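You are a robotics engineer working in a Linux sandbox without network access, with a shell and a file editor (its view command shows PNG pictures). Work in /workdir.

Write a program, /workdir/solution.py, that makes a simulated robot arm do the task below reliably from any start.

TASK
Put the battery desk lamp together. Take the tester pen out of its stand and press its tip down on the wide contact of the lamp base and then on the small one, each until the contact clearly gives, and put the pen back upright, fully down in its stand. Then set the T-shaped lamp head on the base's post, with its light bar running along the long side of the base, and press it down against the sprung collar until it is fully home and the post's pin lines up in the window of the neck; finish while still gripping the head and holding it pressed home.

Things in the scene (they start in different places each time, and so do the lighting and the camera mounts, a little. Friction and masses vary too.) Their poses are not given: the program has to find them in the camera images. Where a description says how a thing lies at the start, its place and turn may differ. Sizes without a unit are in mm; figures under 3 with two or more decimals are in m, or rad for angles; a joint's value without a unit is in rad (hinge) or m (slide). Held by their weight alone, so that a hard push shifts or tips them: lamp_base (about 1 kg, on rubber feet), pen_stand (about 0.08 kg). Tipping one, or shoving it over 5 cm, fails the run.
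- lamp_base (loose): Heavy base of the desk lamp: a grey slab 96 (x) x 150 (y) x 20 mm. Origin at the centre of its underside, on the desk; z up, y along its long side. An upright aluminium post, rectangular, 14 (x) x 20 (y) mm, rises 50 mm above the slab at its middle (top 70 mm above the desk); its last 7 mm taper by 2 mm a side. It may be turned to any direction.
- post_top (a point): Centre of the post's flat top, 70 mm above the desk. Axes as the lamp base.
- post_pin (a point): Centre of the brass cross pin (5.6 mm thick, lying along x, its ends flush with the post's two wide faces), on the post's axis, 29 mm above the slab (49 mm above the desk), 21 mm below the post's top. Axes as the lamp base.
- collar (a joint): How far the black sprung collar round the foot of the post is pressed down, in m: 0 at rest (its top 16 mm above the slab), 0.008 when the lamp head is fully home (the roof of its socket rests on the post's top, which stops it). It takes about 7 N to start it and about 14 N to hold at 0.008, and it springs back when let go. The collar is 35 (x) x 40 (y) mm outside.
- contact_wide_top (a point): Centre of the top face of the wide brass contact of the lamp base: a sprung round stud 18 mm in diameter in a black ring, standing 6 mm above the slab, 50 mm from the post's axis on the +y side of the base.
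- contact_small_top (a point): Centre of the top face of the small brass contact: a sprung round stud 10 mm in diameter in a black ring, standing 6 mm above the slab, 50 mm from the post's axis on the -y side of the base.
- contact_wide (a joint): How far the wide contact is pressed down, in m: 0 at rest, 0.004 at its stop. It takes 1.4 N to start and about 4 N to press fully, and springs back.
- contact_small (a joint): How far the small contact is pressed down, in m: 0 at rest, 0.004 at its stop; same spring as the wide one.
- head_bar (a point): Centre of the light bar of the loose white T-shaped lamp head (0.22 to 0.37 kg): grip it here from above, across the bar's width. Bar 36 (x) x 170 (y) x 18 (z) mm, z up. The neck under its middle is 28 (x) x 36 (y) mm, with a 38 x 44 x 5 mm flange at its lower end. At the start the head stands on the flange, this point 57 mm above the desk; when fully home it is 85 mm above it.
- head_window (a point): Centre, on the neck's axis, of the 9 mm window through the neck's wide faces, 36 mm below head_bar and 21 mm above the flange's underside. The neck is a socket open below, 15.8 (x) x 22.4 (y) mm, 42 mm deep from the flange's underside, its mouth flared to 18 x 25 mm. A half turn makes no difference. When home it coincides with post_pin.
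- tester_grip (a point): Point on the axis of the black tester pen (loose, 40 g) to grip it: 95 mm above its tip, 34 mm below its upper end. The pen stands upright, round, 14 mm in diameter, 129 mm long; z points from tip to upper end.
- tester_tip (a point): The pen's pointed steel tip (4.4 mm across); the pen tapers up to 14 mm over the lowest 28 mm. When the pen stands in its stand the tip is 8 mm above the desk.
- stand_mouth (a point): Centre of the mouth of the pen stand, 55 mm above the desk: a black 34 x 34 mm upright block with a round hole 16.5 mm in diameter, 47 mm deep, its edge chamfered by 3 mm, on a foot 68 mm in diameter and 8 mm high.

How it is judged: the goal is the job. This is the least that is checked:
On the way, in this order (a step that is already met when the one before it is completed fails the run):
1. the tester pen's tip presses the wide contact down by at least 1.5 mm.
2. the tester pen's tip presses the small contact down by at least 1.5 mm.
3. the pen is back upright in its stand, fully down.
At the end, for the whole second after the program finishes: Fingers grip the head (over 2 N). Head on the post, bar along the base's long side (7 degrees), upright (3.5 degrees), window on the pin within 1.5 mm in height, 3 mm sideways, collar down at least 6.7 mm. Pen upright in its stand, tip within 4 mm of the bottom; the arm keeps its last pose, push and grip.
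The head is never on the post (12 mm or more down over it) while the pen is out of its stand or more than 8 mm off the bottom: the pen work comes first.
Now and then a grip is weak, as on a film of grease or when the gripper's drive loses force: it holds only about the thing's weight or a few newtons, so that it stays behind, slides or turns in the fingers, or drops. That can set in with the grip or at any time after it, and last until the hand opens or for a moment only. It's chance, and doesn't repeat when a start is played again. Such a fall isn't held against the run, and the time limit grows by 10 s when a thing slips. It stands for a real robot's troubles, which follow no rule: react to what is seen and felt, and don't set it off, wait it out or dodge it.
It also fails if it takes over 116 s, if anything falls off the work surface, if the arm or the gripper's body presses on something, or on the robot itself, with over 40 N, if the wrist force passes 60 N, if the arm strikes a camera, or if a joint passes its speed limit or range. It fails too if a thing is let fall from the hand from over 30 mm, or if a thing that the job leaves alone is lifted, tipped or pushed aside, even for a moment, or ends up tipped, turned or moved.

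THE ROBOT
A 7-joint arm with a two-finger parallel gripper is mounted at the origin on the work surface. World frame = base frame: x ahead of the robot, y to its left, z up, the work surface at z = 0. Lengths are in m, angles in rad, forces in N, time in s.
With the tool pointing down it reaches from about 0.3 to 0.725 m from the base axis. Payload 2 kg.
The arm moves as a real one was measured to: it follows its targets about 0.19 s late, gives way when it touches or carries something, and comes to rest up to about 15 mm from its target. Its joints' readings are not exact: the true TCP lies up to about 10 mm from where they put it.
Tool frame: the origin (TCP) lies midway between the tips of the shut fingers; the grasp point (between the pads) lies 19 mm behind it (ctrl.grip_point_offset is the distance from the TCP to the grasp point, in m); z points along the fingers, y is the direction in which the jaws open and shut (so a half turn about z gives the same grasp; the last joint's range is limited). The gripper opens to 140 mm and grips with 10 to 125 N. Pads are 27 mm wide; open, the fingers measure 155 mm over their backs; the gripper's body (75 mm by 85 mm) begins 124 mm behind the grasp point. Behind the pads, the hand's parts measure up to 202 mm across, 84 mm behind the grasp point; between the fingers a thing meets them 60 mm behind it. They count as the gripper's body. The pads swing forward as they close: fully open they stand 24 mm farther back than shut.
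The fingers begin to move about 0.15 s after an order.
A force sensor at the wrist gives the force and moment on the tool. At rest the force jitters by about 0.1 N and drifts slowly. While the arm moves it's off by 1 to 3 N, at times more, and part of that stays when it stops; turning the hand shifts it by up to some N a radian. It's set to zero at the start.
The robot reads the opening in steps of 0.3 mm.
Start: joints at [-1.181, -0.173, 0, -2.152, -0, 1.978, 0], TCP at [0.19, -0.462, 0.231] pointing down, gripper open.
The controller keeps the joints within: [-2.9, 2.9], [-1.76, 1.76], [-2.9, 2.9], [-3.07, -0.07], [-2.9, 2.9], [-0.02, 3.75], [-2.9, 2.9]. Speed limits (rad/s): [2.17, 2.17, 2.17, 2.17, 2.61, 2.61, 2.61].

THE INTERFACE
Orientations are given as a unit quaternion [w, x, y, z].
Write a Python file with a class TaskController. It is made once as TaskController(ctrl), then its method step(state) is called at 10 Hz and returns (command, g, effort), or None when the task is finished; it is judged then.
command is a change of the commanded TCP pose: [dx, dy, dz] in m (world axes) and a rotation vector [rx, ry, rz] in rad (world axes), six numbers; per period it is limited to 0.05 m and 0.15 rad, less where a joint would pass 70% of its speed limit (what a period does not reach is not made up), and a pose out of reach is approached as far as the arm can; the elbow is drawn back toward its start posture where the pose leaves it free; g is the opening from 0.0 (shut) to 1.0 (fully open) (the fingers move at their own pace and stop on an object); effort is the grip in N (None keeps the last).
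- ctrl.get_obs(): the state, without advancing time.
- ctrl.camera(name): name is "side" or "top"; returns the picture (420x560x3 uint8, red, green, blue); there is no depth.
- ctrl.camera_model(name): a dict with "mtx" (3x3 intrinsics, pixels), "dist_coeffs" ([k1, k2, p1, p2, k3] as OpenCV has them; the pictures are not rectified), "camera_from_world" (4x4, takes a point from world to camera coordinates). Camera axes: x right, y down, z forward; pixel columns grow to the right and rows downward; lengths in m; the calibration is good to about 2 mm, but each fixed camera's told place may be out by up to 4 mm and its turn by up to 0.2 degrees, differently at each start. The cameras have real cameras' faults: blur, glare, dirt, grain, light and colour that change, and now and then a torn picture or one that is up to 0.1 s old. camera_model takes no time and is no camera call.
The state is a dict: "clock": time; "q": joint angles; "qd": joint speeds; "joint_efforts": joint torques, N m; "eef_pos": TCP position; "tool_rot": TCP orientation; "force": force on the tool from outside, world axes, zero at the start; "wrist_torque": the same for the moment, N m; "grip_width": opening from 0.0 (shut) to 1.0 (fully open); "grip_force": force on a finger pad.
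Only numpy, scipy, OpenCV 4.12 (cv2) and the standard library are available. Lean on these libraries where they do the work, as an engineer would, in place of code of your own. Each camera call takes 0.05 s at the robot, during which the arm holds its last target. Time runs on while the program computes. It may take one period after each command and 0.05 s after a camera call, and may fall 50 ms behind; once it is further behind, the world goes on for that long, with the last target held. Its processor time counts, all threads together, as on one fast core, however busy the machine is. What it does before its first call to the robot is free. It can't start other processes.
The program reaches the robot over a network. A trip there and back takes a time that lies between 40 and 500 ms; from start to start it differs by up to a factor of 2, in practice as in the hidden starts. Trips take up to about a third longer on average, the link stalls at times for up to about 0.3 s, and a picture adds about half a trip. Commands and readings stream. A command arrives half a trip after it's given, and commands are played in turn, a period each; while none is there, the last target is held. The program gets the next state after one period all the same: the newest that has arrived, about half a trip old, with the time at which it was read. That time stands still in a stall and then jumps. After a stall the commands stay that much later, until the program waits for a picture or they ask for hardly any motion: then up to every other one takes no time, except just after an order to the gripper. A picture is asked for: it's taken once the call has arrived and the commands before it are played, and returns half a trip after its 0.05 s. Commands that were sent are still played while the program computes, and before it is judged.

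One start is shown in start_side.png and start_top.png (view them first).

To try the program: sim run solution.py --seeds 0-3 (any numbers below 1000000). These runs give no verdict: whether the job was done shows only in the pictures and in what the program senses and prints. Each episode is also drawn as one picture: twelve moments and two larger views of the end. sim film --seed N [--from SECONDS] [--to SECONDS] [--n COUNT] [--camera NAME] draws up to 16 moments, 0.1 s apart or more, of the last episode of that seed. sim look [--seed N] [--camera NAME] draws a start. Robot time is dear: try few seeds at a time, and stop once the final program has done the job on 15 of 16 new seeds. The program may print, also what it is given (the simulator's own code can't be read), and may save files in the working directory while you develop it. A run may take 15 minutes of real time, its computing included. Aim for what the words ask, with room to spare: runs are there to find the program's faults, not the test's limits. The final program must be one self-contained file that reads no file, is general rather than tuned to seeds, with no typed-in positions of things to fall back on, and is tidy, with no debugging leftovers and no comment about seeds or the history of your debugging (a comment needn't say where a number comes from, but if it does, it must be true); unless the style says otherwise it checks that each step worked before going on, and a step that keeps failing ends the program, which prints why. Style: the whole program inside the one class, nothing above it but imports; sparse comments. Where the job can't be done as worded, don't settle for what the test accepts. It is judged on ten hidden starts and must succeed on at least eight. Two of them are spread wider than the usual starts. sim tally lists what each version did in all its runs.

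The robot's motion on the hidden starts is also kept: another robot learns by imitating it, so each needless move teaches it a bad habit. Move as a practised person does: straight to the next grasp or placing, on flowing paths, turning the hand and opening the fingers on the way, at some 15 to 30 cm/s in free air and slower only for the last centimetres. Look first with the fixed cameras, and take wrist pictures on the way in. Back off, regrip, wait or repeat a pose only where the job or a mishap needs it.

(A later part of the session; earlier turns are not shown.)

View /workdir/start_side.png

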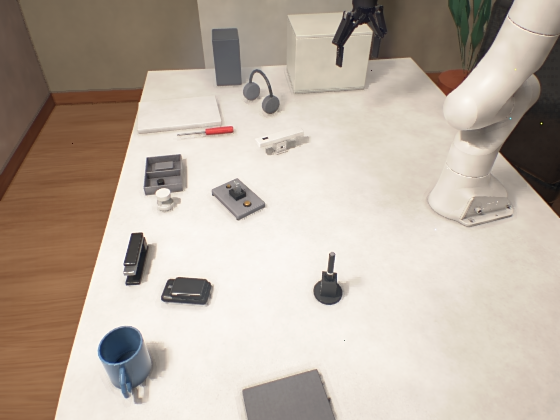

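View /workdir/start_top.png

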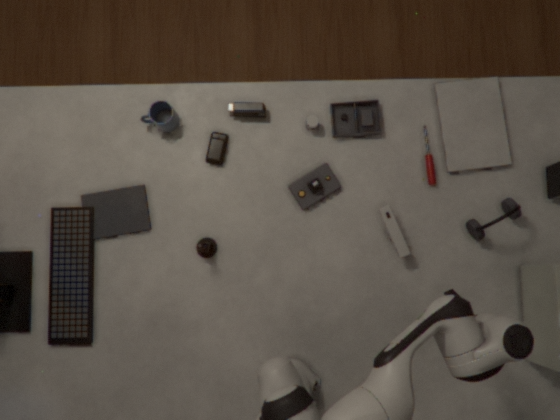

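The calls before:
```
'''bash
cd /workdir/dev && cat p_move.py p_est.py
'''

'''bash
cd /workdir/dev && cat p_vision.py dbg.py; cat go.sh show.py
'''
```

```text
    # ------------------------------------------------------------------ moving

    def _send(self, twist):
        self.command, self.velocity = self._nudged(self.command, twist), twist
        yield twist
        if self.holding:
            if self._width() < self.WIDTH[self.holding] - 0.006:
                raise self.Slip(f"the {self.holding} has left the fingers")
            self.weak |= self.state["clock"] > self.closed_at + 0.15 and self.state["grip_force"] < 0.4 * self.effort

    def _width(self):
        return self.OPEN * self.state["grip_width"]

    def _wait(self, periods):
        for _ in range(periods):
            yield from self._send(np.zeros(6))

    def _brake(self):
        for twist in np.outer([0.6, 0.25], self.velocity):
            yield from self._send(twist)

    def _reading_for(self, T):
        """What the hand must read for the held thing, or else the hand, to be truly at T."""
        hand = T @ np.linalg.inv(self._in_hand(self.x)) if self.holding else T
        return self._nudged(hand, -self._hand_error(self.x))

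    @staticmethod
    def _radial(place):
        return np.r_[place[:2], 0] / np.linalg.norm(place[:2])

    def _lead(self, place, way):
        """How far the command must lead the hand against joint friction and load; way is "up" or "down"."""
        out = self._radial(place)
        side = np.cross([0, 0, 1], out)
        shift, rise, tilt = np.add(self.LEAD[way], self.LEAD["head"] if self.holding == "head" else 0)
        return np.r_[shift * out + (0.001 - 0.003 * self.swing) * side + [0, 0, rise],
                     tilt * side - 0.014 * self.swing * out]

    def _travel(self, T, over=0.0, clear=0.0, opening=None, lifting=False, pace=1.0):
        """Arch to T: rise, cross at the height over and come down, turning on the way.

        Heights are those of the held thing, or else the hand; it rises straight up to clear.
        A lift is broken off, returning False, if the grip weakens before the crossing begins.
        """
        start, goal = self.command, self._reading_for(T)
        lift = goal[2, 3] - T[2, 3]
        a, b = start[:3, 3], goal[:3, 3]
        swing = self._wrap(np.arctan2(b[1], b[0]) - np.arctan2(a[1], a[0]))
        unstick = (self._lead(a, "up") - self._lead(a, "down")) * (max(clear + lift, b[2]) > a[2])
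        self.swing = np.clip(self.swing + swing / 0.04, -1, 1)
        goal = self._nudged(goal, self._lead(b, "down"))
        b, turn = goal[:3, 3], self._between(start, goal)[3:]
        top, span = max(over + lift, b[2]), np.linalg.norm((b - a)[:2])
        up = np.r_[a[:2], max(a[2], clear + lift)]
        inset = min(0.03 / max(span, 1e-6), 0.3) * (b - a)[:2]
        points = np.array([a, up, np.r_[a[:2] + inset, max(top, up[2])], np.r_[b[:2] - inset, top], b])
        times = np.linalg.norm(np.diff(points, axis=0), axis=1) / (self.FAST * np.array([0.55, 0.8, 1, 0.6]))
        needed = max(np.linalg.norm(turn) / 1.2, abs(swing - turn[2]) / 1.25)
        times[1:] *= max(1, needed / max(times[1:].sum(), 1e-3))
        knots = np.r_[0, np.cumsum(times / pace + 1e-4)]
        t = np.arange(-0.25, knots[-1] + 0.35, self.DT / 5)
        path = np.c_[np.array([np.interp(t, knots, p) for p in points.T]).T - a,
                     np.outer(np.interp(t, knots[[1, -1]], [0, 1]), turn)]
        path += np.outer(np.interp(t, [-0.16, -0.14, knots[1], knots[-1]], [0, 1, 1, 0]), unstick)
        window = np.hanning(27)
        path = ndimage.convolve1d(path, window / window.sum(), axis=0, mode="nearest")
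        for twist, now in zip(path[5::5], t[5::5]):
            if opening is not None and now > knots[1]:
                self.opening = opening
            if lifting and self.weak and now < knots[1]:
                yield from self._brake()
                return False
            yield from self._send(self._between(self.command, self._nudged(start, twist)))
        self._loosen("drift", [0.0025 * np.sqrt(span)] * 3)
        return True

    def _lower(self, T, touch=None, force=None, peak=None, guided=-1.0):
        """Come straight down to T, steering the held thing's origin, or else the TCP, over it.

        From the height touch on, creep until force(height) is felt; the commands then under way press
        on towards peak. Below the height guided the thing is led by what it is in, and sideways
        forces are eased. Returns the heights and upward forces on the way, and whether it was stopped.
        """
        self._resync()
        thing = "held" if self.holding else "hand"
        start = self._where(thing)[2, 3]
        out = self._radial(T[:3, 3])
        goal = self._reading_for(T)
        due = self._between(self.command, self._nudged(goal, self._lead(T[:3, 3], "down")))
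        gap = -due[2] if touch is None else start - touch
        # Sideways friction stays as the last swing left it, so there the present error is what is due.
        error = self._between(self._kinematics()[0], goal)[:3]
        due[:3] = (error + out * ((due[:3] - error) @ out)) * [1, 1, 0]
        steered = [np.zeros(2)] * self.delay
        rest, trace, rate, waited = [self.state["force"]], [], 0.0, 0
        for _ in range(100):
            place = self._where(thing)[:3, 3]
            z, error = place[2], (T[:3, 3] - place)[:2]
            self.unloaded = np.median(rest[-8:], axis=0)
            felt = self.state["force"] - self.unloaded
            free = touch is None or z > touch + 0.003
            if free and felt[2] < 1.5:
                rest.append(self.state["force"])
            trace.append((z, felt[2]))
            if felt[2] > (6.0 if free else force(z)):
                return np.array(trace), True
            off = np.linalg.norm(error - np.sum(steered[-self.delay:], axis=0))
            if (gap <= 0 and (waited > 10 or z < T[2, 3] + 0.008 and off < 0.002)) if touch is None else z < T[2, 3]:
                break
            twist = np.clip(0.6 * due, -self.STEER, self.STEER)
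            due -= twist
            steered.append(twist[:2].copy())
            if z < guided:
                twist = self._ease(felt)
            elif (z < start - 0.01 or waited > self.delay) and felt[2] < 1.2 and off > 0.0007:
                steered[-1] += np.clip(0.35 * (error - np.sum(steered[-self.delay - 1:], axis=0)), -0.002, 0.002)
                twist[:2] = steered[-1]
            creep = 0.0 if touch is None else (peak - felt[2]) / (self.STIFFNESS * 1.3 * self.delay * self.DT)
            if z > guided:
                astray = np.linalg.norm(error) > 0.0025 and waited < 14 and -0.004 < gap < 0.002
                creep = min(creep, 0.003 if astray else 0.022)
            waited += gap <= 0.002
            rate = min(max(creep, np.sqrt(2 * 0.15 * max(gap, 0))), max(creep, gap / self.DT), self.NEAR, rate + 0.035)
            twist[2] = -rate * self.DT
            gap += twist[2] - 1e-9
            yield from self._send(twist)
        return np.array(trace), False

    @staticmethod
    def _ease(felt):
        """A small step that gives way to a sideways force."""
        return np.r_[np.clip(0.00015 * (felt[:2] - np.clip(felt[:2], -2, 2)), -0.001, 0.001), np.zeros(4)]

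    def _hand_at(self, point, yaw):
        """The hand pointing down with its grasp point at point."""
        T = self._pose(point, [0, 0, yaw]) @ self._pose(turn=[np.pi, 0, 0])
        return T @ self._pose(-self.grasp_point)

    def _easiest_yaws(self, *stops):
        """Hand yaws for (place, yaw) stops, each free by half turns: least turning within joint 7's range."""
        routes = [(0.0, self.state["q"][6], np.arctan2(self.command[1, 3], self.command[0, 3]), [self._yaw(self.command)])]
        for place, yaw in stops:
            bearing, longer = np.arctan2(place[1], place[0]), []
            for cost, joint, was, yaws in routes:
                for turn in self._wrap(yaw - yaws[-1] + np.array([0, np.pi])):
                    needed = self._wrap(bearing - yaws[-1] - turn)
                    if abs(needed) < 2.55 and abs(joint + bearing - was - turn - needed) < 2:
                        longer.append((cost + abs(turn), needed, bearing, yaws + [yaws[-1] + turn]))
            routes = longer
        if not routes:
            raise self.Failure("the wrist cannot turn far enough")
        return min(routes)[3][1:]

    def _rehearse(self, q, goal):
        """Follow a straight move to goal in joint space: the joints' travel (inf if it fails) and their end."""
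        start, _ = self._forward(q)
        way, travel = self._between(start, goal), 0.0
        for share in np.minimum(np.arange(1, 18) / 14, 1):
            T, J = self._forward(q)
            error = self._between(T, self._nudged(start, share * way))
            solve = J.T @ np.linalg.inv(J @ J.T + 1e-4 * np.eye(6))
            step = solve @ error + 0.1 * (np.eye(7) - solve @ J) @ (self.posture - q)
            q, travel = q + step, travel + np.linalg.norm(step)
            if np.any(q < self.LIMITS[:, 0] + 0.15) or np.any(q > self.LIMITS[:, 1] - 0.15) or q[3] > -0.7:
                return np.inf, q
        return (travel if np.linalg.norm(error) < 0.005 else np.inf), q

    def _resync(self):
        """Commands that the controller cut short are not made up: go on from where the arm really is."""
        read = self._kinematics()[0]
        expected = self._nudged(read, self._lead(read[:3, 3], "down"))
        lost = self._between(expected, self.command)
        if np.linalg.norm(lost[:3]) > 0.025 or np.linalg.norm(lost[3:]) > 0.06:
            self.command = expected

    # ------------------------------------------------------------------ estimation

    def _read_hand(self):
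        T = self._pose(self.state["eef_pos"])
        T[:3, :3] = Rotation.from_quat(np.roll(self.state["tool_rot"], -1)).as_matrix()
        return T

    def _forward(self, q):
        """The hand's pose and Jacobian at the joint angles q."""
        T, axes, origins = np.eye(4), [], []
        for (a, d, quarter), angle in zip(self.LINKS, q):
            T = T @ self._pose([a, 0, 0], [quarter * np.pi / 2, 0, 0]) @ self._pose([0, 0, d], [0, 0, angle])
            axes.append(T[:3, 2])
            origins.append(T[:3, 3])
        T = T @ self._pose([0, 0, self.WRIST_TO_TCP])
        return T, np.c_[np.cross(axes, T[:3, 3] - np.array(origins)), axes].T

    def _kinematics(self):
        """The hand's pose as read and its Jacobian, kept for as long as the state is current."""
        if self.cached[0] is not self.state:
            self.cached = self.state, self._read_hand(), self._forward(self.state["q"])[1]
        return self.cached[1:]

    def _nudged(self, T, twist):
        moved = self._pose(turn=twist[3:]) @ T
        moved[:3, 3] = T[:3, 3] + twist[:3]
        return moved

    @staticmethod
    def _between(A, B):
        """The shift and turn, in world axes, that take pose A to pose B."""
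        return np.r_[B[:3, 3] - A[:3, 3], Rotation.from_matrix(B[:3, :3] @ A[:3, :3].T).as_rotvec()]

    def _hand_error(self, x):
        return self._kinematics()[1] @ x[self.slot["joints"]] + np.r_[x[self.slot["drift"]], 0, 0, 0]

    def _in_hand(self, x):
        e = x[self.slot["held"]]
        return self._pose(self.grasp_point + e[:3], e[3:]) @ self.gripped

    def _where(self, thing, x=None):
        """Estimated true pose of the hand, the wrist's cap, the held thing or a thing on the desk."""
        x = self.x if x is None else x
        if thing in ("base", "stand", "head"):
            px, py, yaw = x[self.slot[thing]]
            return self._pose([px, py, 0], [0, 0, yaw])
        hand = self._nudged(self._kinematics()[0], self._hand_error(x))
        if thing == "cap":
            return hand @ self._pose(turn=[0, 0, -self.state["q"][6]]) @ self._pose(self.CAP)
        return hand @ self._in_hand(x) if thing == "held" else hand

    def _loosen(self, key, spread):
        block = self.slot[key]
        self.P[block, block] += np.diag(np.square(spread))

    def _reset(self, key, value, spread):
        block = self.slot[key]
        self.x[block], self.P[block], self.P[:, block] = value, 0, 0
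        self._loosen(key, spread)

    def _update(self, misfit, noise, gate=np.inf):
        """Kalman update with the news that misfit(x) is zero; refused if beyond gate deviations."""
        r = np.atleast_1d(misfit(self.x))
        H = np.array([(misfit(self.x + dx) - r) / 1e-4 for dx in 1e-4 * np.eye(len(self.x))]).T
        S_inv = np.linalg.inv(H @ self.P @ H.T + noise)
        self.last = r, np.sqrt(r @ S_inv @ r)
        if r @ S_inv @ r > gate ** 2:
            return False
        K = self.P @ H.T @ S_inv
        self.x = self.x - K @ r
        self.P = self.P - K @ H @ self.P
        self.P = (self.P + self.P.T) / 2
        return True

    def _observe(self, thing, fit, floor=0.2, gate=4.5):
        """Take in a fit, as the amounts of its free moves by which the estimate's picture differs."""
        if fit is None or fit["match"] < 0.4:
            return False
        name, moves, pivot = fit["name"], fit["moves"], fit["points"].mean(0)
        points = fit["points"][::max(1, len(fit["points"]) // 11)]
        seen = self._pixels(name, self._apply(fit["T"], points))
        J = np.array([(self._pixels(name, self._apply(self._moved(fit["T"], moves, a, pivot), points)) - seen).ravel()
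                      for a in np.eye(len(moves))]).T
        back = np.linalg.pinv(J)

        def misfit(x):
            C = self._camera(name, x) @ self._where(thing, x)
            return back @ (self._project(name, self._apply(C, points)) - seen).ravel()

        return self._update(misfit, fit["cov"] + floor ** 2 * np.eye(len(moves)), gate)

    def _felt_height(self, z, spread=0.0005):
        """Take in a touch at a known height; a surprise is put down to the thing having slid in the fingers."""
        def misfit(x):
            return self._where("held", x)[2, 3:] - z

        if not self._update(misfit, [[spread ** 2]], 3.0):
            self._loosen("held", [0, 0, 0.01, 0, 0, 0])
            self._update(misfit, [[spread ** 2]])

    # ------------------------------------------------------------------ looking

    def _picture(self, name):
        image = self.ctrl.camera(name).astype(np.float32)
        self.state = self.ctrl.get_obs()
        return image

    def _across(self, name):
        """Shifts across a camera's view."""
        return np.c_[0.003 * self._camera(name)[:2, :3], np.zeros((2, 3))]

    def _survey(self):
        finders = {"base": self._find_base, "stand": self._find_stand, "head": self._find_head}
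        for _ in range(4):
            began = self.state["clock"]
            images = {n: self._picture(n) for n in self.lens}
            # A picture takes about a trip and a half; the arm adds its own lag.
            self.delay = int(np.clip(round(((self.state["clock"] - began) / 3 + 0.33) / self.DT), 4, 8))
            before = self.x.copy(), self.P.copy()
            missing = [thing for thing, find in finders.items() if not self._enter(thing, find(images))]
            if not missing:
                self.backdrop, self.first_top = images["side"], images["top"]
                self._forget(self.models["pen"][3:], self._where("stand") @ self._pose([0, 0, 0.02]))
                self._see_cap(images["top"])
                return
            self.x, self.P = before
        raise self.Failure(f"the cameras do not agree on a place for the {missing[0]}")

    def _enter(self, thing, fits):
        if None in fits:
            return False
        T = fits[-1]["T"]
        self._reset(thing, [*T[:2, 3], self._yaw(T)], [0.05, 0.05, 0.5])
        return all(self._observe(thing, fit, 0.3 if thing == "head" else 0.2) for fit in fits)

    def _see_cap(self, image):
        _, T = self._match("top", self._grey(image), self.models["cap"], self._where("cap"), 8)
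        return self._observe("cap", self._fit("top", image, self.models["cap"], T, self._desk_moves(None)), 1.0)

    def _forget(self, model, T):
        """Paint a thing that leaves its place out of the backdrop."""
        gone = self._outline("side", model, T, 2).astype(np.uint8)
        self.backdrop = cv2.inpaint(self.backdrop.astype(np.uint8), gone, 3, cv2.INPAINT_TELEA).astype(np.float32)

    def _hand_free(self, grow):
        """Pixels of the side picture that the hand does not cover."""
        return 1 - self._outline("side", sum(self._fingers(), []), self._where("hand"), grow)

    def _see_fingers(self, image):
        pads, rest = self._fingers()
        hand = self._where("hand")
        T = self._search(image, pads, [hand], 1 - self._outline("side", rest, hand, 0), 7)
        clear = 1 - self._outline("side", rest, T, 0)
        if self.untested:
            clear *= 1 - self._outline("side", self.models["stand"], self._where("stand"), 1)
        return self._observe("hand", self._fit("side", image, pads, T, self._across("side"), clear, self.backdrop))

    def _search(self, image, model, poses, clear, reach):
        """The pose, shifted across the side view, at which the model drawn on the backdrop best fits the picture."""
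        found = []
        for T in poses:
            window = self._window("side", model, T, 4)
            shades = np.array([(0, 0)] + [(s, 1) for s in self._shades(model)])
            drawn = self._paint("side", model, T, window, self.BLUR["side"], shades, 2)
            cover = drawn[..., 1] * clear[window[2]]
            halo = cv2.dilate(drawn[..., 1], np.ones((7, 7), np.uint8)) * clear[window[2]] - cover
            size, centre = tuple(window[1] + 2 * reach), tuple(window[0] + (window[1] - 1) / 2)
            now, then = (cv2.getRectSubPix(self._grey(a), size, centre) for a in (image, self.backdrop))
            then *= np.percentile(now, 80) / (np.percentile(then, 80) + 1)
            look = drawn[..., 0] / (drawn[..., 1] + 1e-6) * np.percentile(then, 80)
            cost = (cv2.matchTemplate(now ** 2, cover, cv2.TM_CCORR) + np.sum(cover * look ** 2)
                    - 2 * cv2.matchTemplate(now, cover * look, cv2.TM_CCORR)
                    + cv2.matchTemplate((now - then) ** 2, halo, cv2.TM_CCORR)) / (np.sum(cover + halo) + 1)
            least, _, at, _ = cv2.minMaxLoc(cost)
            found.append((least, self._shift("side", T, np.array(at) - reach, level=False)))
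        return min(found, key=lambda f: f[0])[1]

    def _see_held(self, image):
        """Fit the thing in the fingers; it may have slid along them or turned about the jaws' axis."""
        model, clear = self.models[self.holding], self._hand_free(0)
        hand, held = self._where("hand"), self._where("held")
        moves = np.vstack([self._across("side"), np.r_[0, 0, 0, 0.08 * hand[:3, 1]]])
        if self.holding == "pen":
            slid = [held @ self._pose([0, 0, -s]) for s in (-0.015, 0, 0.015, 0.035)]
            other = [self._search(image, model, slid, clear, 5)]
        else:
            other = [held @ self._pose([0, 0, -s]) for s in (0.01, 0.02)]
        fit = self._fit("side", image, model, held, moves, clear, self.backdrop)
        for T in other:
            if fit and (fit["match"] > 0.74 if self.holding == "head" else np.linalg.norm((T - fit["T"])[:3, 3]) < 0.004):
                break
            rival = self._fit("side", image, model, T, moves, clear, self.backdrop)
            if rival and (not fit or 1 - rival["match"] < 0.8 * (1 - fit["match"])):
                fit = rival
        self._loosen("held", [0.0003, 0, 0.004 if self.weak else 0.001, 0, 0.006, 0])
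        if self._observe("held", fit, 0.25, 3.3):
            return True
        if not fit or fit["match"] < 0.75:
            return False
        before = self.P.copy()
        self._loosen("held", [0.002, 0, 0.02, 0, 0.12, 0])
        if not self._observe("held", fit, 0.25, 4):
            self.P = before
            return False
        self.slid |= np.linalg.norm((self._where("held") - held)[:3, 3]) > 0.008
        return True

    def _see_stand(self, image):
        """Find the stand again: the pen may have dragged it."""
        clear = self._hand_free(2) * (1 - self._outline("side", self.models["pen"],
                                                        self._where("held" if self.holding else "stand"), 1))
        model = self.models["empty stand"]
        _, T = self._match("side", self._grey(image), model, self._where("stand"), 12)
        self._loosen("stand", [0.01, 0.01, 0.3])
        return self._observe("stand", self._fit("side", image, model, T, self._desk_moves(0.02), clear))

    def _pen_in_stand(self, image):
        """Whether the pen's shaft rises from the stand, darker than what is to its left and right."""
        if not self._see_stand(image):
            return False
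        shaft = self._where("stand")[:3, 3] + np.outer(np.linspace(0.085, 0.13, 10), [0, 0, 1])
        aside = np.linspace(-0.018, 0.018, 13)[:, None, None] * self._camera("side")[0, :3]
        uv = self._pixels("side", (shaft + aside).reshape(-1, 3))
        grey, free = (ndimage.map_coordinates(a, uv.T[::-1], order=1).reshape(13, -1)
                      for a in (self._grey(image) + 5, self._hand_free(2)))
        darkness = (grey[4:9].min(0) / np.minimum(grey[:3].max(0), grey[-3:].max(0)))[free[4:9].min(0) > 0.99]
        return len(darkness) > 3 and np.median(darkness) < 0.8

    def _find_fallen_pen(self, images):
        """The pen lying flat: a dark streak that the first pictures lack. Its steel end tells which way it points."""
        change = self._plan_view("top", images["top"], 0.007) - self._plan_view("top", self.first_top, 0.007)
        model, found = self.models["pen"], []
        for T in self._candidates(change, 0.07, lambda u, v: (u < 0.06) & (v < 0.007), np.radians(range(0, 180, 6))):
            for end in (1, -1):
                lying = T @ self._pose([-0.068 * end, 0, 0.007], [0, end * np.pi / 2, 0])
                top = self._fit("top", images["top"], model, lying, self._desk_moves(0.06), backdrop=self.first_top)
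                if top and top["match"] > 0.5:
                    seen = self._search(images["side"], model, [top["T"]], self._hand_free(2), 8)
                    side = self._fit("side", images["side"], model, seen, self._desk_moves(0.06), backdrop=self.backdrop)
                    if side and side["match"] > 0.6:
                        found.append(((1 - top["match"]) * (1 - side["match"]), top["T"]))
            if found:
                return min(found, key=lambda f: f[0])[1]
        raise self.Failure("the pen has fallen and cannot be found")

    def _see_head_nearby(self, image):
        """Look for the head, upright, where it was last left, and on the post."""
        model, clear, grey = self.models["head"], self._hand_free(2), self._grey(image)
        base = self._where("base")
        found = []
        for on_post, T, turns in ((False, self._where("head"), range(-15, 16, 5)),
                                  (True, base @ self._pose([0, 0, 0.036]), (0, 180))):
            _, T = self._best_turn("side", grey, model, T, turns, 2 if on_post else 8)
            fit = self._fit("side", image, model, T, self._desk_moves(0.07), clear, self.backdrop if on_post else None)
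            if not fit or fit["match"] < 0.65:
                continue
            switch, bar = fit["colours"][[0, -1]].mean(1)
            if bar > 0.75 and switch < 0.55 * bar:
                found.append((fit["match"], on_post, fit))
        if not found:
            return False
        _, self.on_post, fit = max(found, key=lambda f: f[0])
        if self.on_post:
            self.x[self.slot["head"]] = [*base[:2, 3], self._yaw(fit["T"])]
            return True
        return self._enter("head", [fit])

    def _look(self, see):
        """Let the arm come to rest and take in a side picture; a spoilt one is taken again."""
        yield from self._wait(2)
        return any(see(self._picture("side")) for _ in range(2))
```

```text
    # ------------------------------------------------------------------ shapes

    @staticmethod
    def _pose(pos=(0, 0, 0), turn=(0, 0, 0)):
        T = np.eye(4)
        T[:3, :3] = cv2.Rodrigues(np.array(turn, float))[0]
        T[:3, 3] = pos
        return T

    @staticmethod
    def _apply(T, points):
        return np.asarray(points) @ T[:3, :3].T + T[:3, 3]

    @staticmethod
    def _yaw(T):
        return np.arctan2(T[1, 0], T[0, 0])

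    @staticmethod
    def _wrap(angle, period=2 * np.pi):
        return (angle + period / 2) % period - period / 2

    @staticmethod
    def _box(sx, sy, z0, z1, shade, y=0.0):
        """Faces (corners, outward normal, shade) of a box given in mm, with one shade or one per axis."""
        corners = np.array([[a * sx / 2, y + b * sy / 2, z]
                            for a in (-1, 1) for b in (-1, 1) for z in (z0, z1)]) / 1000
        middle = corners.mean(0)
        return [(corners[sign * (corners[:, k] - middle[k]) > 0], sign * np.eye(3)[k],
                 np.broadcast_to(shade, 3)[k]) for k in range(3) for sign in (-1, 1)]

    @staticmethod
    def _round(d0, d1, z0, z1, shade, y=0.0, lid=None):
        """Outline, and lid if it has a shade of its own, of a round part given in mm."""
        a = np.linspace(0, 2 * np.pi, 24 if d0 > 30 else 12, endpoint=False)
        low, high = (np.c_[d / 2 * np.cos(a), y + d / 2 * np.sin(a), np.full(len(a), z)] / 1000
                     for d, z in ((d0, z0), (d1, z1)))
        faces = [(np.vstack([low, high]), np.zeros(3), shade)]
        return faces if lid is None else faces + [(high, np.eye(3)[2], lid)]

    def _build_models(self):
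        """Faces are listed in drawing order for a camera above. Those of one shade share a colour."""
        box, rod = self._box, self._round
        studs, brass = [], []
        for y, d in ((50, 18), (-50, 10)):
            studs += rod(d + 5, d + 5, 20, 23, 0.5, y) + rod(d, d, 24.5, 26, 2 + d / 1000, y)
            brass += rod(d, d, 24, 26, 2, y)
        post = box(35, 40, 20, 36, 1) + box(14, 20, 36, 70, 1)
        head = (box(38, 44, 0, 5, (0.8, 0.81, 0.95)) + box(28, 36, 5, 48, (0.8, 0.81, 0.95))
                + box(36, 170, 48, 66, (0.9, 0.91, 1.1)) + box(8.5, 18, 66, 66.5, 0.2, 1000 * self.SWITCH_Y))
        stand = rod(68, 68, 0, 8, 0.2) + box(34, 34, 8, 55, 0.2)
        pen = rod(13, 13, 47, 66, 0.21) + rod(14, 14, 66, 71, 0.9) + rod(14, 14, 71, 127, 0.25, lid=0.4)
        self.models = {
            "slab": box(90, 146, 19, 20, 0.5), "post": post, "studs": studs, "brass": brass + post,
            "head": head,
            "stand": stand + [(p + [0, 0, 0.008], n, shade) for p, n, shade in pen],
            "empty stand": stand, "foot": stand[:1],
            "pen": (rod(4.4, 4.4, 1, 11, 0.4) + rod(5, 14, 11, 28, 0.5) + rod(14, 14, 28, 40, 0.5)
                    + rod(13, 13, 40, 47, 0.21) + pen),
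            "cap": [(rod(66, 66, 0, 0, 0.35)[0][0] * [0.94, 1, 1], np.zeros(3), 0.35)]}

    def _fingers(self):
        """The pads, and generous boxes round the rest of the hand, in the tool's frame."""
        width = 1000 * self._width()
        tip = -100 * (np.cos(0.049) - np.sqrt(1 - (width / 200 - 0.049) ** 2))
        pads, rest = [], []
        for s in (-1, 1):
            pads += self._box(27, 6.5, tip - 60, tip, 0.2, s * (width + 6.5) / 2)
            rest += self._box(29, 16, tip - 70, tip - 32, 0.2, s * (width / 2 + 7))
            rest += self._box(36, 62, tip - 190, tip - 62, 0.2, s * (width / 4 + 36))
        return pads, rest

    @staticmethod
    def _shades(model):
        return sorted({f[2] for f in model})

    # ------------------------------------------------------------------ pictures

    @staticmethod
    def _grey(image):
        return cv2.cvtColor(image, cv2.COLOR_RGB2GRAY)

    def _camera(self, name, x=None):
        """camera_from_world, corrected by the estimate."""
        e = (self.x if x is None else x)[self.slot[name]]
        return self._pose(e[:3], e[3:]) @ self.lens[name]["camera_from_world"]

    def _project(self, name, points):
        """Pixels of points given in the camera's frame."""
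        lens = self.lens[name]
        return cv2.projectPoints(np.asarray(points, float).reshape(-1, 3), np.zeros(3), np.zeros(3),
                                 lens["mtx"], lens["dist_coeffs"])[0].reshape(-1, 2)

    def _pixels(self, name, points):
        return self._project(name, self._apply(self._camera(name), points))

    def _window(self, name, model, T, margin):
        uv = self._pixels(name, self._apply(T, np.vstack([f[0] for f in model])))
        low = np.clip(np.floor(uv.min(0)) - margin, 0, self.IMAGE - 16).astype(int)
        high = np.clip(np.ceil(uv.max(0)) + margin + 1, low + 16, self.IMAGE).astype(int)
        return low, high - low, np.s_[low[1]:high[1], low[0]:high[0]]

    def _labels(self, name, model, T, window, fine):
        """Shade numbers (0 is the background) over the window, at fine times the resolution."""
        C = self._camera(name) @ T
        eye = -C[:3, :3].T @ C[:3, 3]
        shades = self._shades(model)
        shown = [(shades.index(f[2]), f[0]) for f in model if f[1] @ (eye - f[0][0]) >= 0]
        uv = self._project(name, self._apply(C, np.vstack([p for _, p in shown])))
        uv = np.round(((uv - window[0] + 0.5) * fine - 0.5) * 16).astype(np.int32)
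        labels = np.zeros(window[1][::-1] * fine, np.uint8)
        start = 0
        for k, p in shown:
            cv2.fillConvexPoly(labels, cv2.convexHull(uv[start:start + len(p)]), k + 1, cv2.LINE_8, 4)
            start += len(p)
        return labels

    def _cover(self, name, model, T, window, blur, fine=4):
        """Share of each pixel that the background and each face cover."""
        labels = self._labels(name, model, T, window, fine)
        (w, h), n = window[1], len(self._shades(model)) + 1
        cell = (np.arange(h * fine) // fine * w)[:, None] + np.arange(w * fine) // fine
        cover = np.bincount((cell * n + labels).ravel(), minlength=h * w * n).astype(np.float32)
        return cv2.GaussianBlur(cover.reshape(h, w, n) / fine ** 2, (0, 0), blur)

    def _paint(self, name, model, T, window, blur, colours, fine=4):
        """Picture of the model, with up to four channels of colour for the background and each face."""
        table = np.zeros((256, 1, 4), np.float32)
        table[:len(colours), 0, :colours.shape[1]] = colours
        picture = cv2.LUT(cv2.merge([self._labels(name, model, T, window, fine)] * 4), table)
        picture = cv2.resize(picture, tuple(window[1]), interpolation=cv2.INTER_AREA)
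        return cv2.GaussianBlur(picture, (0, 0), blur)

    @staticmethod
    def _spread(values, weight, sigma):
        """Weighted local mean, which also fills in where there is no weight."""
        stack = np.dstack([values * weight[..., None], weight]).astype(np.float32)
        stack = (cv2.GaussianBlur(stack, (0, 0), sigma) + 0.01 * cv2.blur(stack, (15, 15))
                 + 1e-4 * stack.mean((0, 1)))
        return stack[..., :-1] / (stack[..., -1:] + 1e-12)

    def _moved(self, T, moves, amounts, pivot):
        twist = np.asarray(amounts) @ moves
        centre = self._apply(T, pivot)
        return self._pose(centre + twist[:3], twist[3:]) @ self._pose(-centre) @ T

    def _fit(self, name, image, model, T, moves, clear=None, backdrop=None, rounds=8):
        """Gauss-Newton fit of the drawn model to the picture, each face with a free colour.

        moves are the free twists, each about a pixel in size; clear marks the pixels to use;
        backdrop is an earlier picture of what lies behind the thing.
        """
        points = np.vstack([f[0] for f in model])
        pivot, shades = points.mean(0), np.array(self._shades(model))
        ridge = 0.05 * np.eye(len(shades))
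        window = self._window(name, model, T, 8)
        seen = image[window[2]]
        behind = np.ones_like(seen) if backdrop is None else backdrop[window[2]] + 4
        usable = np.ones(seen.shape[:2], np.float32) if clear is None else clear[window[2]]
        trust = usable.copy()
        for i in range(rounds):
            soft = 1.0 if i < 2 else 0.0
            blur = np.hypot(self.BLUR[name], soft)
            picture, ref = (cv2.GaussianBlur(a, (0, 0), soft) if soft else a for a in (seen, behind))
            cover = self._cover(name, model, T, window, blur)
            free = cover[..., 0]
            ground = ref * self._spread(picture / ref, (free > 0.95) * usable, 1.5)
            near = (free < 0.99) & (usable > 0)
            if near.sum() < 20:
                return None
            A, rest = cover[near][:, 1:], (picture - free[..., None] * ground)[near]
            weight = trust[near]
            level = ground[near].mean(0)
            colours = np.linalg.solve(A.T @ (A * weight[:, None]) + ridge,
                                      A.T @ (rest * weight[:, None]) + ridge @ np.outer(shades, level))
            error = rest - A @ colours
            size = np.linalg.norm(error, axis=1)
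            contrast = np.linalg.norm((picture - ground)[near], axis=1)
            scale = 2.5 * np.median(size) + 0.2 * np.percentile(contrast, 85)
            trust[near] = weight = 1 / (1 + (size / scale) ** 2)
            table = np.vstack([[0, 0, 0, 1], np.c_[colours, np.zeros(len(shades))]])
            J = []
            for amounts in 0.5 * np.eye(len(moves)):
                ahead, back = (self._paint(name, model, self._moved(T, moves, s * amounts, pivot),
                                           window, blur, table)[near] for s in (1, -1))
                J.append((ahead - back)[:, :3] + (ahead - back)[:, 3:] * ground[near])
            J = np.stack(J, -1)
            J_free = J - np.tensordot(A, np.linalg.solve(
                A.T @ A + ridge, A.T @ J.reshape(len(A), -1)), 1).reshape(J.shape)
            H = np.einsum("pci,pcj,p->ij", J_free, J_free, weight, optimize=True) + np.eye(len(moves))
            amounts = np.linalg.solve(H, np.einsum("pci,pc,p->i", J_free, error, weight, optimize=True))
            T = self._moved(T, moves, np.clip(1.3 * amounts, -1.5, 1.5), pivot)
            if i >= 2 and np.abs(amounts).max() < 0.04:
                break
        return {"name": name, "T": T, "moves": moves, "points": points, "colours": colours / level,
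                "cov": 15 * np.average(size ** 2, weights=weight) * np.linalg.inv(H),
                "match": 1 - np.sum(size ** 2) / np.sum(contrast ** 2)}

    def _outline(self, name, model, T, grow):
        """Pixels that the model covers, grown by some pixels."""
        covered = self._labels(name, model, T, (np.zeros(2), self.IMAGE), 1) > 0
        return cv2.dilate(covered.astype(np.float32), np.ones((2 * grow + 1,) * 2, np.uint8))

    def _desk_moves(self, arm):
        """Shifts on the desk, and a turn unless arm (the thing's half size) is None."""
        moves = np.diag([0.003, 0.003, 0, 0, 0, 0.003 / (arm or 1)])
        return moves[[0, 1, 5] if arm else [0, 1]]

    def _shift(self, name, T, pixels, level=True):
        """T moved by some pixels, on its own level or across the view."""
        moves = np.eye(3)[:2] if level else self._camera(name)[:2, :3]
        uv = self._pixels(name, T[:3, 3] + np.vstack([np.zeros(3), 0.001 * moves]))
        return self._pose(0.001 * np.linalg.solve((uv[1:] - uv[0]).T, pixels) @ moves) @ T

    def _match(self, name, grey, model, T, reach):
        """Best correlation with the nominal look within reach pixels, and the pose there."""
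        window = self._window(name, model, T, 4)
        shades = np.array([(1, 0)] + [(s, 1) for s in self._shades(model)])
        drawn = self._paint(name, model, T, window, self.BLUR[name], shades, 2)
        mask = cv2.dilate((drawn[..., 1] > 0.3).astype(np.uint8), np.ones((5, 5), np.uint8))
        if not mask.any():
            return 0.0, T
        area = cv2.getRectSubPix(grey, tuple(window[1] + 2 * reach), tuple(window[0] + (window[1] - 1) / 2))
        score = cv2.matchTemplate(area, drawn[..., 0].copy(), cv2.TM_CCOEFF_NORMED, mask=mask)
        _, best, _, at = cv2.minMaxLoc(np.nan_to_num(score, posinf=0, neginf=0))
        return best, self._shift(name, T, np.array(at) - reach)

    # ------------------------------------------------------------------ finding things

    def _plan_view(self, name, image, z):
        """Log brightness of the picture, resampled on the desk's grid at height z."""
        coarse = self.grid[::8, ::8]
        uv = self._pixels(name, np.dstack([coarse, np.full(coarse.shape[:2], z)]).reshape(-1, 3))
        h, w = self.grid.shape[:2]
        uv = cv2.warpAffine(uv.reshape(coarse.shape).astype(np.float32), np.eye(2, 3) * 8, (w, h),
                            borderMode=cv2.BORDER_REPLICATE)
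        return cv2.remap(np.log(self._grey(image) + 8), uv, None, cv2.INTER_LINEAR, borderMode=cv2.BORDER_REPLICATE)

    def _peaks(self, score, count):
        score = np.where(self.reachable, score, -9).astype(np.float32)
        rows, cols = np.nonzero((score >= cv2.dilate(score, np.ones((15, 15), np.uint8))) & self.reachable)
        return [(rows[k], cols[k]) for k in np.argsort(-score[rows, cols])[:count]]

    def _candidates(self, plan, size, darkness, yaws):
        """The poses at which a dark outline best matches a plan view."""
        half = round(size / self.CELL)
        plan = cv2.copyMakeBorder(plan, *[half] * 4, cv2.BORDER_REPLICATE)
        gx, gy = np.mgrid[-half:half + 1, -half:half + 1] * self.CELL
        scores = []
        for yaw in yaws:
            dark = darkness(abs(gx * np.cos(yaw) + gy * np.sin(yaw)), abs(gy * np.cos(yaw) - gx * np.sin(yaw)))
            template = cv2.GaussianBlur(-dark.astype(np.float32), (0, 0), 1)
            scores.append(cv2.matchTemplate(plan, template, cv2.TM_CCOEFF_NORMED))
        scores = np.array(scores)
        return [self._pose([*self.grid[r, c], 0], [0, 0, yaws[scores[:, r, c].argmax()]])
                for r, c in self._peaks(scores.max(0), 4)]

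    def _best_turn(self, name, image, model, T, degrees, reach):
        return max((self._match(name, image, model, T @ self._pose(turn=[0, 0, a]), reach)
                    for a in np.radians(degrees)), key=lambda m: m[0])

    def _find_stand(self, images):
        models = {"top": self.models["foot"], "side": self.models["stand"]}
        grey = {n: self._grey(images[n]) for n in images}
        plan = self._plan_view("top", images["top"], 0.008)
        found = [{n: self._match(n, grey[n], models[n], T, reach) for n, reach in (("top", 1), ("side", 8))}
                 for T in self._candidates(plan, 0.048, lambda u, v: np.hypot(u, v) < 0.034, [0])]
        best = max(found, key=lambda f: f["top"][0] + 2 * f["side"][0])
        _, T = self._best_turn("side", grey["side"], models["side"], best["side"][1], range(0, 90, 15), 2)
        return [self._fit("top", images["top"], models["top"], best["top"][1], self._desk_moves(None)),
                self._fit("side", images["side"], models["side"], T, self._desk_moves(0.02))]

    def _find_base(self, images):
        """Shadows falsify the slab's outline, so it only gives candidates: the brass studs give the pose."""
        def darkness(u, v):
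            return ((u < 0.048) & (v < 0.075)) + 0.7 * ((u < 0.018) & (v < 0.02))

        plan, found = self._plan_view("top", images["top"], 0.02), []
        for T in self._candidates(plan, 0.09, darkness, np.radians(range(0, 180, 10))):
            top, T_top = self._best_turn("top", self._yellow("top", images["top"], T), self.models["brass"],
                                         T, (-7, 0, 7, 173, 180, 187), 7)
            side, T_side = self._best_turn("side", self._yellow("side", images["side"], T), self.models["brass"],
                                           T_top, (-4, 0, 4), 8)
            found.append((top + side, {"top": T_top, "side": T_side}))
        starts = max(found, key=lambda f: f[0])[1]
        return [self._fit_base(n, images[n], starts[n]) for n in images]

    def _fit_base(self, name, image, T):
        clear = self._outline(name, self.models["slab"], T, 0) * (1 - self._outline(name, self.models["post"], T, 1))
        return self._fit(name, image, self.models["studs"], T, self._desk_moves(0.05), clear)

    def _yellow(self, name, image, T):
        """How much yellower the picture is than the slab at T."""
        warm = (image[..., 0] + image[..., 1]) / 2
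        slab = self._outline(name, self.models["slab"], T, 0) > 0
        return warm - image[..., 2] * (warm[slab].sum() + 1) / (image[..., 2][slab].sum() + 1)

    def _find_head(self, images):
        """The black switch on the bar gives the place, the bar's faint edges give the turn."""
        ring = np.zeros((11, 11), np.uint8)
        cv2.circle(ring, (5, 5), 5, 1)
        plans, spots = {}, {}
        for n, image in images.items():
            plans[n] = cv2.GaussianBlur(self._plan_view(n, image, 0.066), (0, 0), 0.7)
            spots[n] = np.maximum(cv2.erode(plans[n], ring) - plans[n], 0)
        tolerance = np.ones((9, 13), np.uint8)
        both = np.sqrt((spots["top"] + 0.01) * (cv2.dilate(spots["side"], tolerance) + 0.01))
        yaws = np.radians(np.arange(0, 360, 2))
        found = []
        for row, col in self._peaks(both, 3):
            score, at = 0, {}
            for n in images:
                r0, c0 = max(row - 4, 0), max(col - 6, 0)
                part = spots[n][r0:row + 5, c0:col + 7] ** 4 + 1e-12
                at[n] = np.array(ndimage.center_of_mass(part)) + (r0, c0)
                score = score + self._bar_edges(plans[n], at[n], yaws)
            found.append((score.max() * np.sqrt(both[row, col]), yaws[score.argmax()], at))
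        found.sort(key=lambda f: -f[0])
        _, yaw, at = found[0]
        starts = {n: self._pose([*(self.grid[0, 0] + at[n] * self.CELL), 0], [0, 0, yaw])
                  @ self._pose([0, -self.SWITCH_Y, 0]) for n in images}
        return [self._fit(n, images[n], self.models["head"], starts[n], self._desk_moves(0.07)) for n in images]

    def _bar_edges(self, plan, switch, yaws):
        """For each turn of the bar about its switch: steps along its outline, less those inside it."""
        def sample(x, y):
            x, y = np.broadcast_arrays(x / self.CELL, (y - self.SWITCH_Y) / self.CELL)
            c, s = np.cos(yaws)[:, None], np.sin(yaws)[:, None]
            return ndimage.map_coordinates(plan, [switch[0] + c * x - s * y, switch[1] + s * x + c * y], order=1)

        along, across = np.linspace(-0.08, 0.08, 32), np.linspace(-0.013, 0.013, 8)
        steps = [sample(s * 0.014, along) - sample(s * 0.022, along) for s in (-1, 1)]
        steps += [sample(across, s * 0.081) - sample(across, s * 0.089) for s in (-1, 1)]
        steps = np.hstack(steps).reshape(len(yaws), -1, 8).mean(2)
        inside = np.hstack([sample(x, np.linspace(-0.078, 0.035, 20)) for x in (-0.011, 0, 0.011)])
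        return np.sqrt(np.clip(abs(steps), 0, 0.15)).mean(1) + 0.5 * np.clip(steps, -0.1, 0.1).mean(1) - 2 * inside.std(1)



import pickle as _pk, traceback as _tb
_Base = TaskController
class TaskController(_Base):
    def __init__(s, ctrl):
        super().__init__(ctrl); s.L={'steps':[],'pics':[],'fits':[],'traces':[],'lens':s.lens,'txt':[],'events':[]}; s.tag=None
    def say(s,*a):
        s.L['txt'].append('%.1f '%s.state['clock']+' '.join(np.array2string(x,precision=2,suppress_small=True) if isinstance(x,np.ndarray) else ('%.2f'%x if isinstance(x,float) else str(x)) for x in a))
    def step(s, st):
        try: r=super().step(st)
        except Exception: s.say(_tb.format_exc()); print(_tb.format_exc()); r=None
        s.L['steps'].append((st,s.command.copy(),s.opening,s.holding,s._where('held' if s.holding else 'hand')))
        if r is None:
            s._picture('side'); s._picture('top'); s.L['x']=s.x; s.L['P']=s.P
            _pk.dump(s.L,open('/workdir/data/run_%s.pkl'%s.tag,'wb')); print('TAG',s.tag)
        return r
    def _picture(s,n):
        im=super()._picture(n); s.L['pics'].append((n,im.astype(np.uint8),s.state,s.x.copy(),s.P.copy(),s.holding,getattr(s,'gripped',None),getattr(s,'backdrop',np.zeros(1)).astype(np.uint8)))
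        if s.tag is None: s.tag=int(im.astype(np.uint8).sum())%1000000
        return im
    def _fit(s,name,image,model,T,*a,**k):
        f=super()._fit(name,image,model,T,*a,**k)
        if f: f['model']=model; f['x']=s.x.copy(); f['pic']=max(i for i,p in enumerate(s.L['pics']) if p[0]==name)
        return f
    def _observe(s,thing,fit,*a,**k):
        s.last=(np.zeros(1),0.); ok=super()._observe(thing,fit,*a,**k)
        if fit: s.L['fits'].append((thing,fit)); s.say('obs',thing,fit['name'],ok,'m',float(fit['match']),'r_mm',3*s.last[0],'sig',float(s.last[1]),'sd',3*np.sqrt(np.diag(fit['cov'])))
        return ok
    def _felt_height(s,z,*a):
        r=super()._felt_height(z,*a); s.say('felt',z*1e3,r,s.last[0]*1e3,float(s.last[1])); s.L['events'].append(('felt',s.state,z)); return r
    def _note_grip(s,*a):
        super()._note_grip(*a); s.say('grip',a[0],s.state['grip_width']*140,s.state['grip_force'],s.last[0]*1e3,'held',s.x[s.slot['held']]*1e3); s.L['events'].append(('grip',s.state,a))
    def _note(s,t):
        s.say('!!!!!!',t); super()._note(t)
    def _lower(s,T,*a,**k):
        t0=s.state['clock']; r=yield from super()._lower(T,*a,**k); s.L['traces'].append(r[0])
        s.say('lower %.1fs'%(s.state['clock']-t0),r[1],'err',s._between(s._where('held' if s.holding else 'hand'),T)*1e3,'\n      ',' '.join('%.1f:%.1f'%(z*1e3,f) for z,f in r[0][-12:])); return r
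    def _test_contact(s):
        r=yield from super()._test_contact()
        if SNAP: st=s.state; s._picture('side'); s.L.setdefault('snap',[]).append(len(s.L['pics'])-1)
        return r
SNAP=False
cd /workdir; bash dev/build.sh; sim run ${2:-dev/debug.py} --seeds $1 > /tmp/run.txt; cat /tmp/run.txt
python3 - <<'P'
import re,shutil
seed=None
for l in open('/tmp/run.txt'):
    m=re.match(r'seed (\d+):',l)
    if m: seed=m[1]
    m=re.search(r'TAG (\d+)',l)
    if m: shutil.move(f'/workdir/data/run_{m[1]}.pkl',f'/workdir/data/s{seed}.pkl')
P
from util import *
import sys; sys.path.insert(0,'..')
from solution import TaskController as TC
class C:
    grip_point_offset=.0188
    def __init__(s,l): s.l=l
    def camera_model(s,n): return s.l[n]
def overlay(v,im,model,f,k=5,r=36):
    uv=v._pixels(f['name'],v._apply(f['T'],f['points'].mean(0)))[0].round().astype(int)
    L=v._labels(f['name'],model,f['T'],(uv-r,np.array([2*r,2*r]),None),k)
    c=crop(im.astype(np.float32),uv,r,k); c=np.clip((c-c.min())/(c.max()-c.min())*255,0,255).astype(np.uint8)
    e=(L!=np.roll(L,1,0))|(L!=np.roll(L,1,1)); c[e]=c[e]*.5+np.array([0,127,0]); return c
def load(s): return pickle.load(open(f'/workdir/data/s{s}.pkl','rb'))
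if __name__=='__main__':
  r=[]
  for s in sys.argv[1:]:
    L=load(s); print('== seed',s); print('\n'.join(L['txt'][6:])); v=TC(C(L['lens']))
    for thing,f in L['fits'][7:]:
        if thing=='cap': continue
        v.x=f['x']; r.append(overlay(v,L['pics'][f['pic']][1],f['model'],f))
    v.x=L['x']; r.append(crop(L['pics'][-2][1],v._pixels('side',v._where('base')[:3,3]+[0,0,.05])[0],36,5))
  while len(r)%4: r.append(r[0]*0)
  save('../pics/a.png',np.vstack([np.hstack(r[i:i+4]) for i in range(0,len(r),4)]))
```

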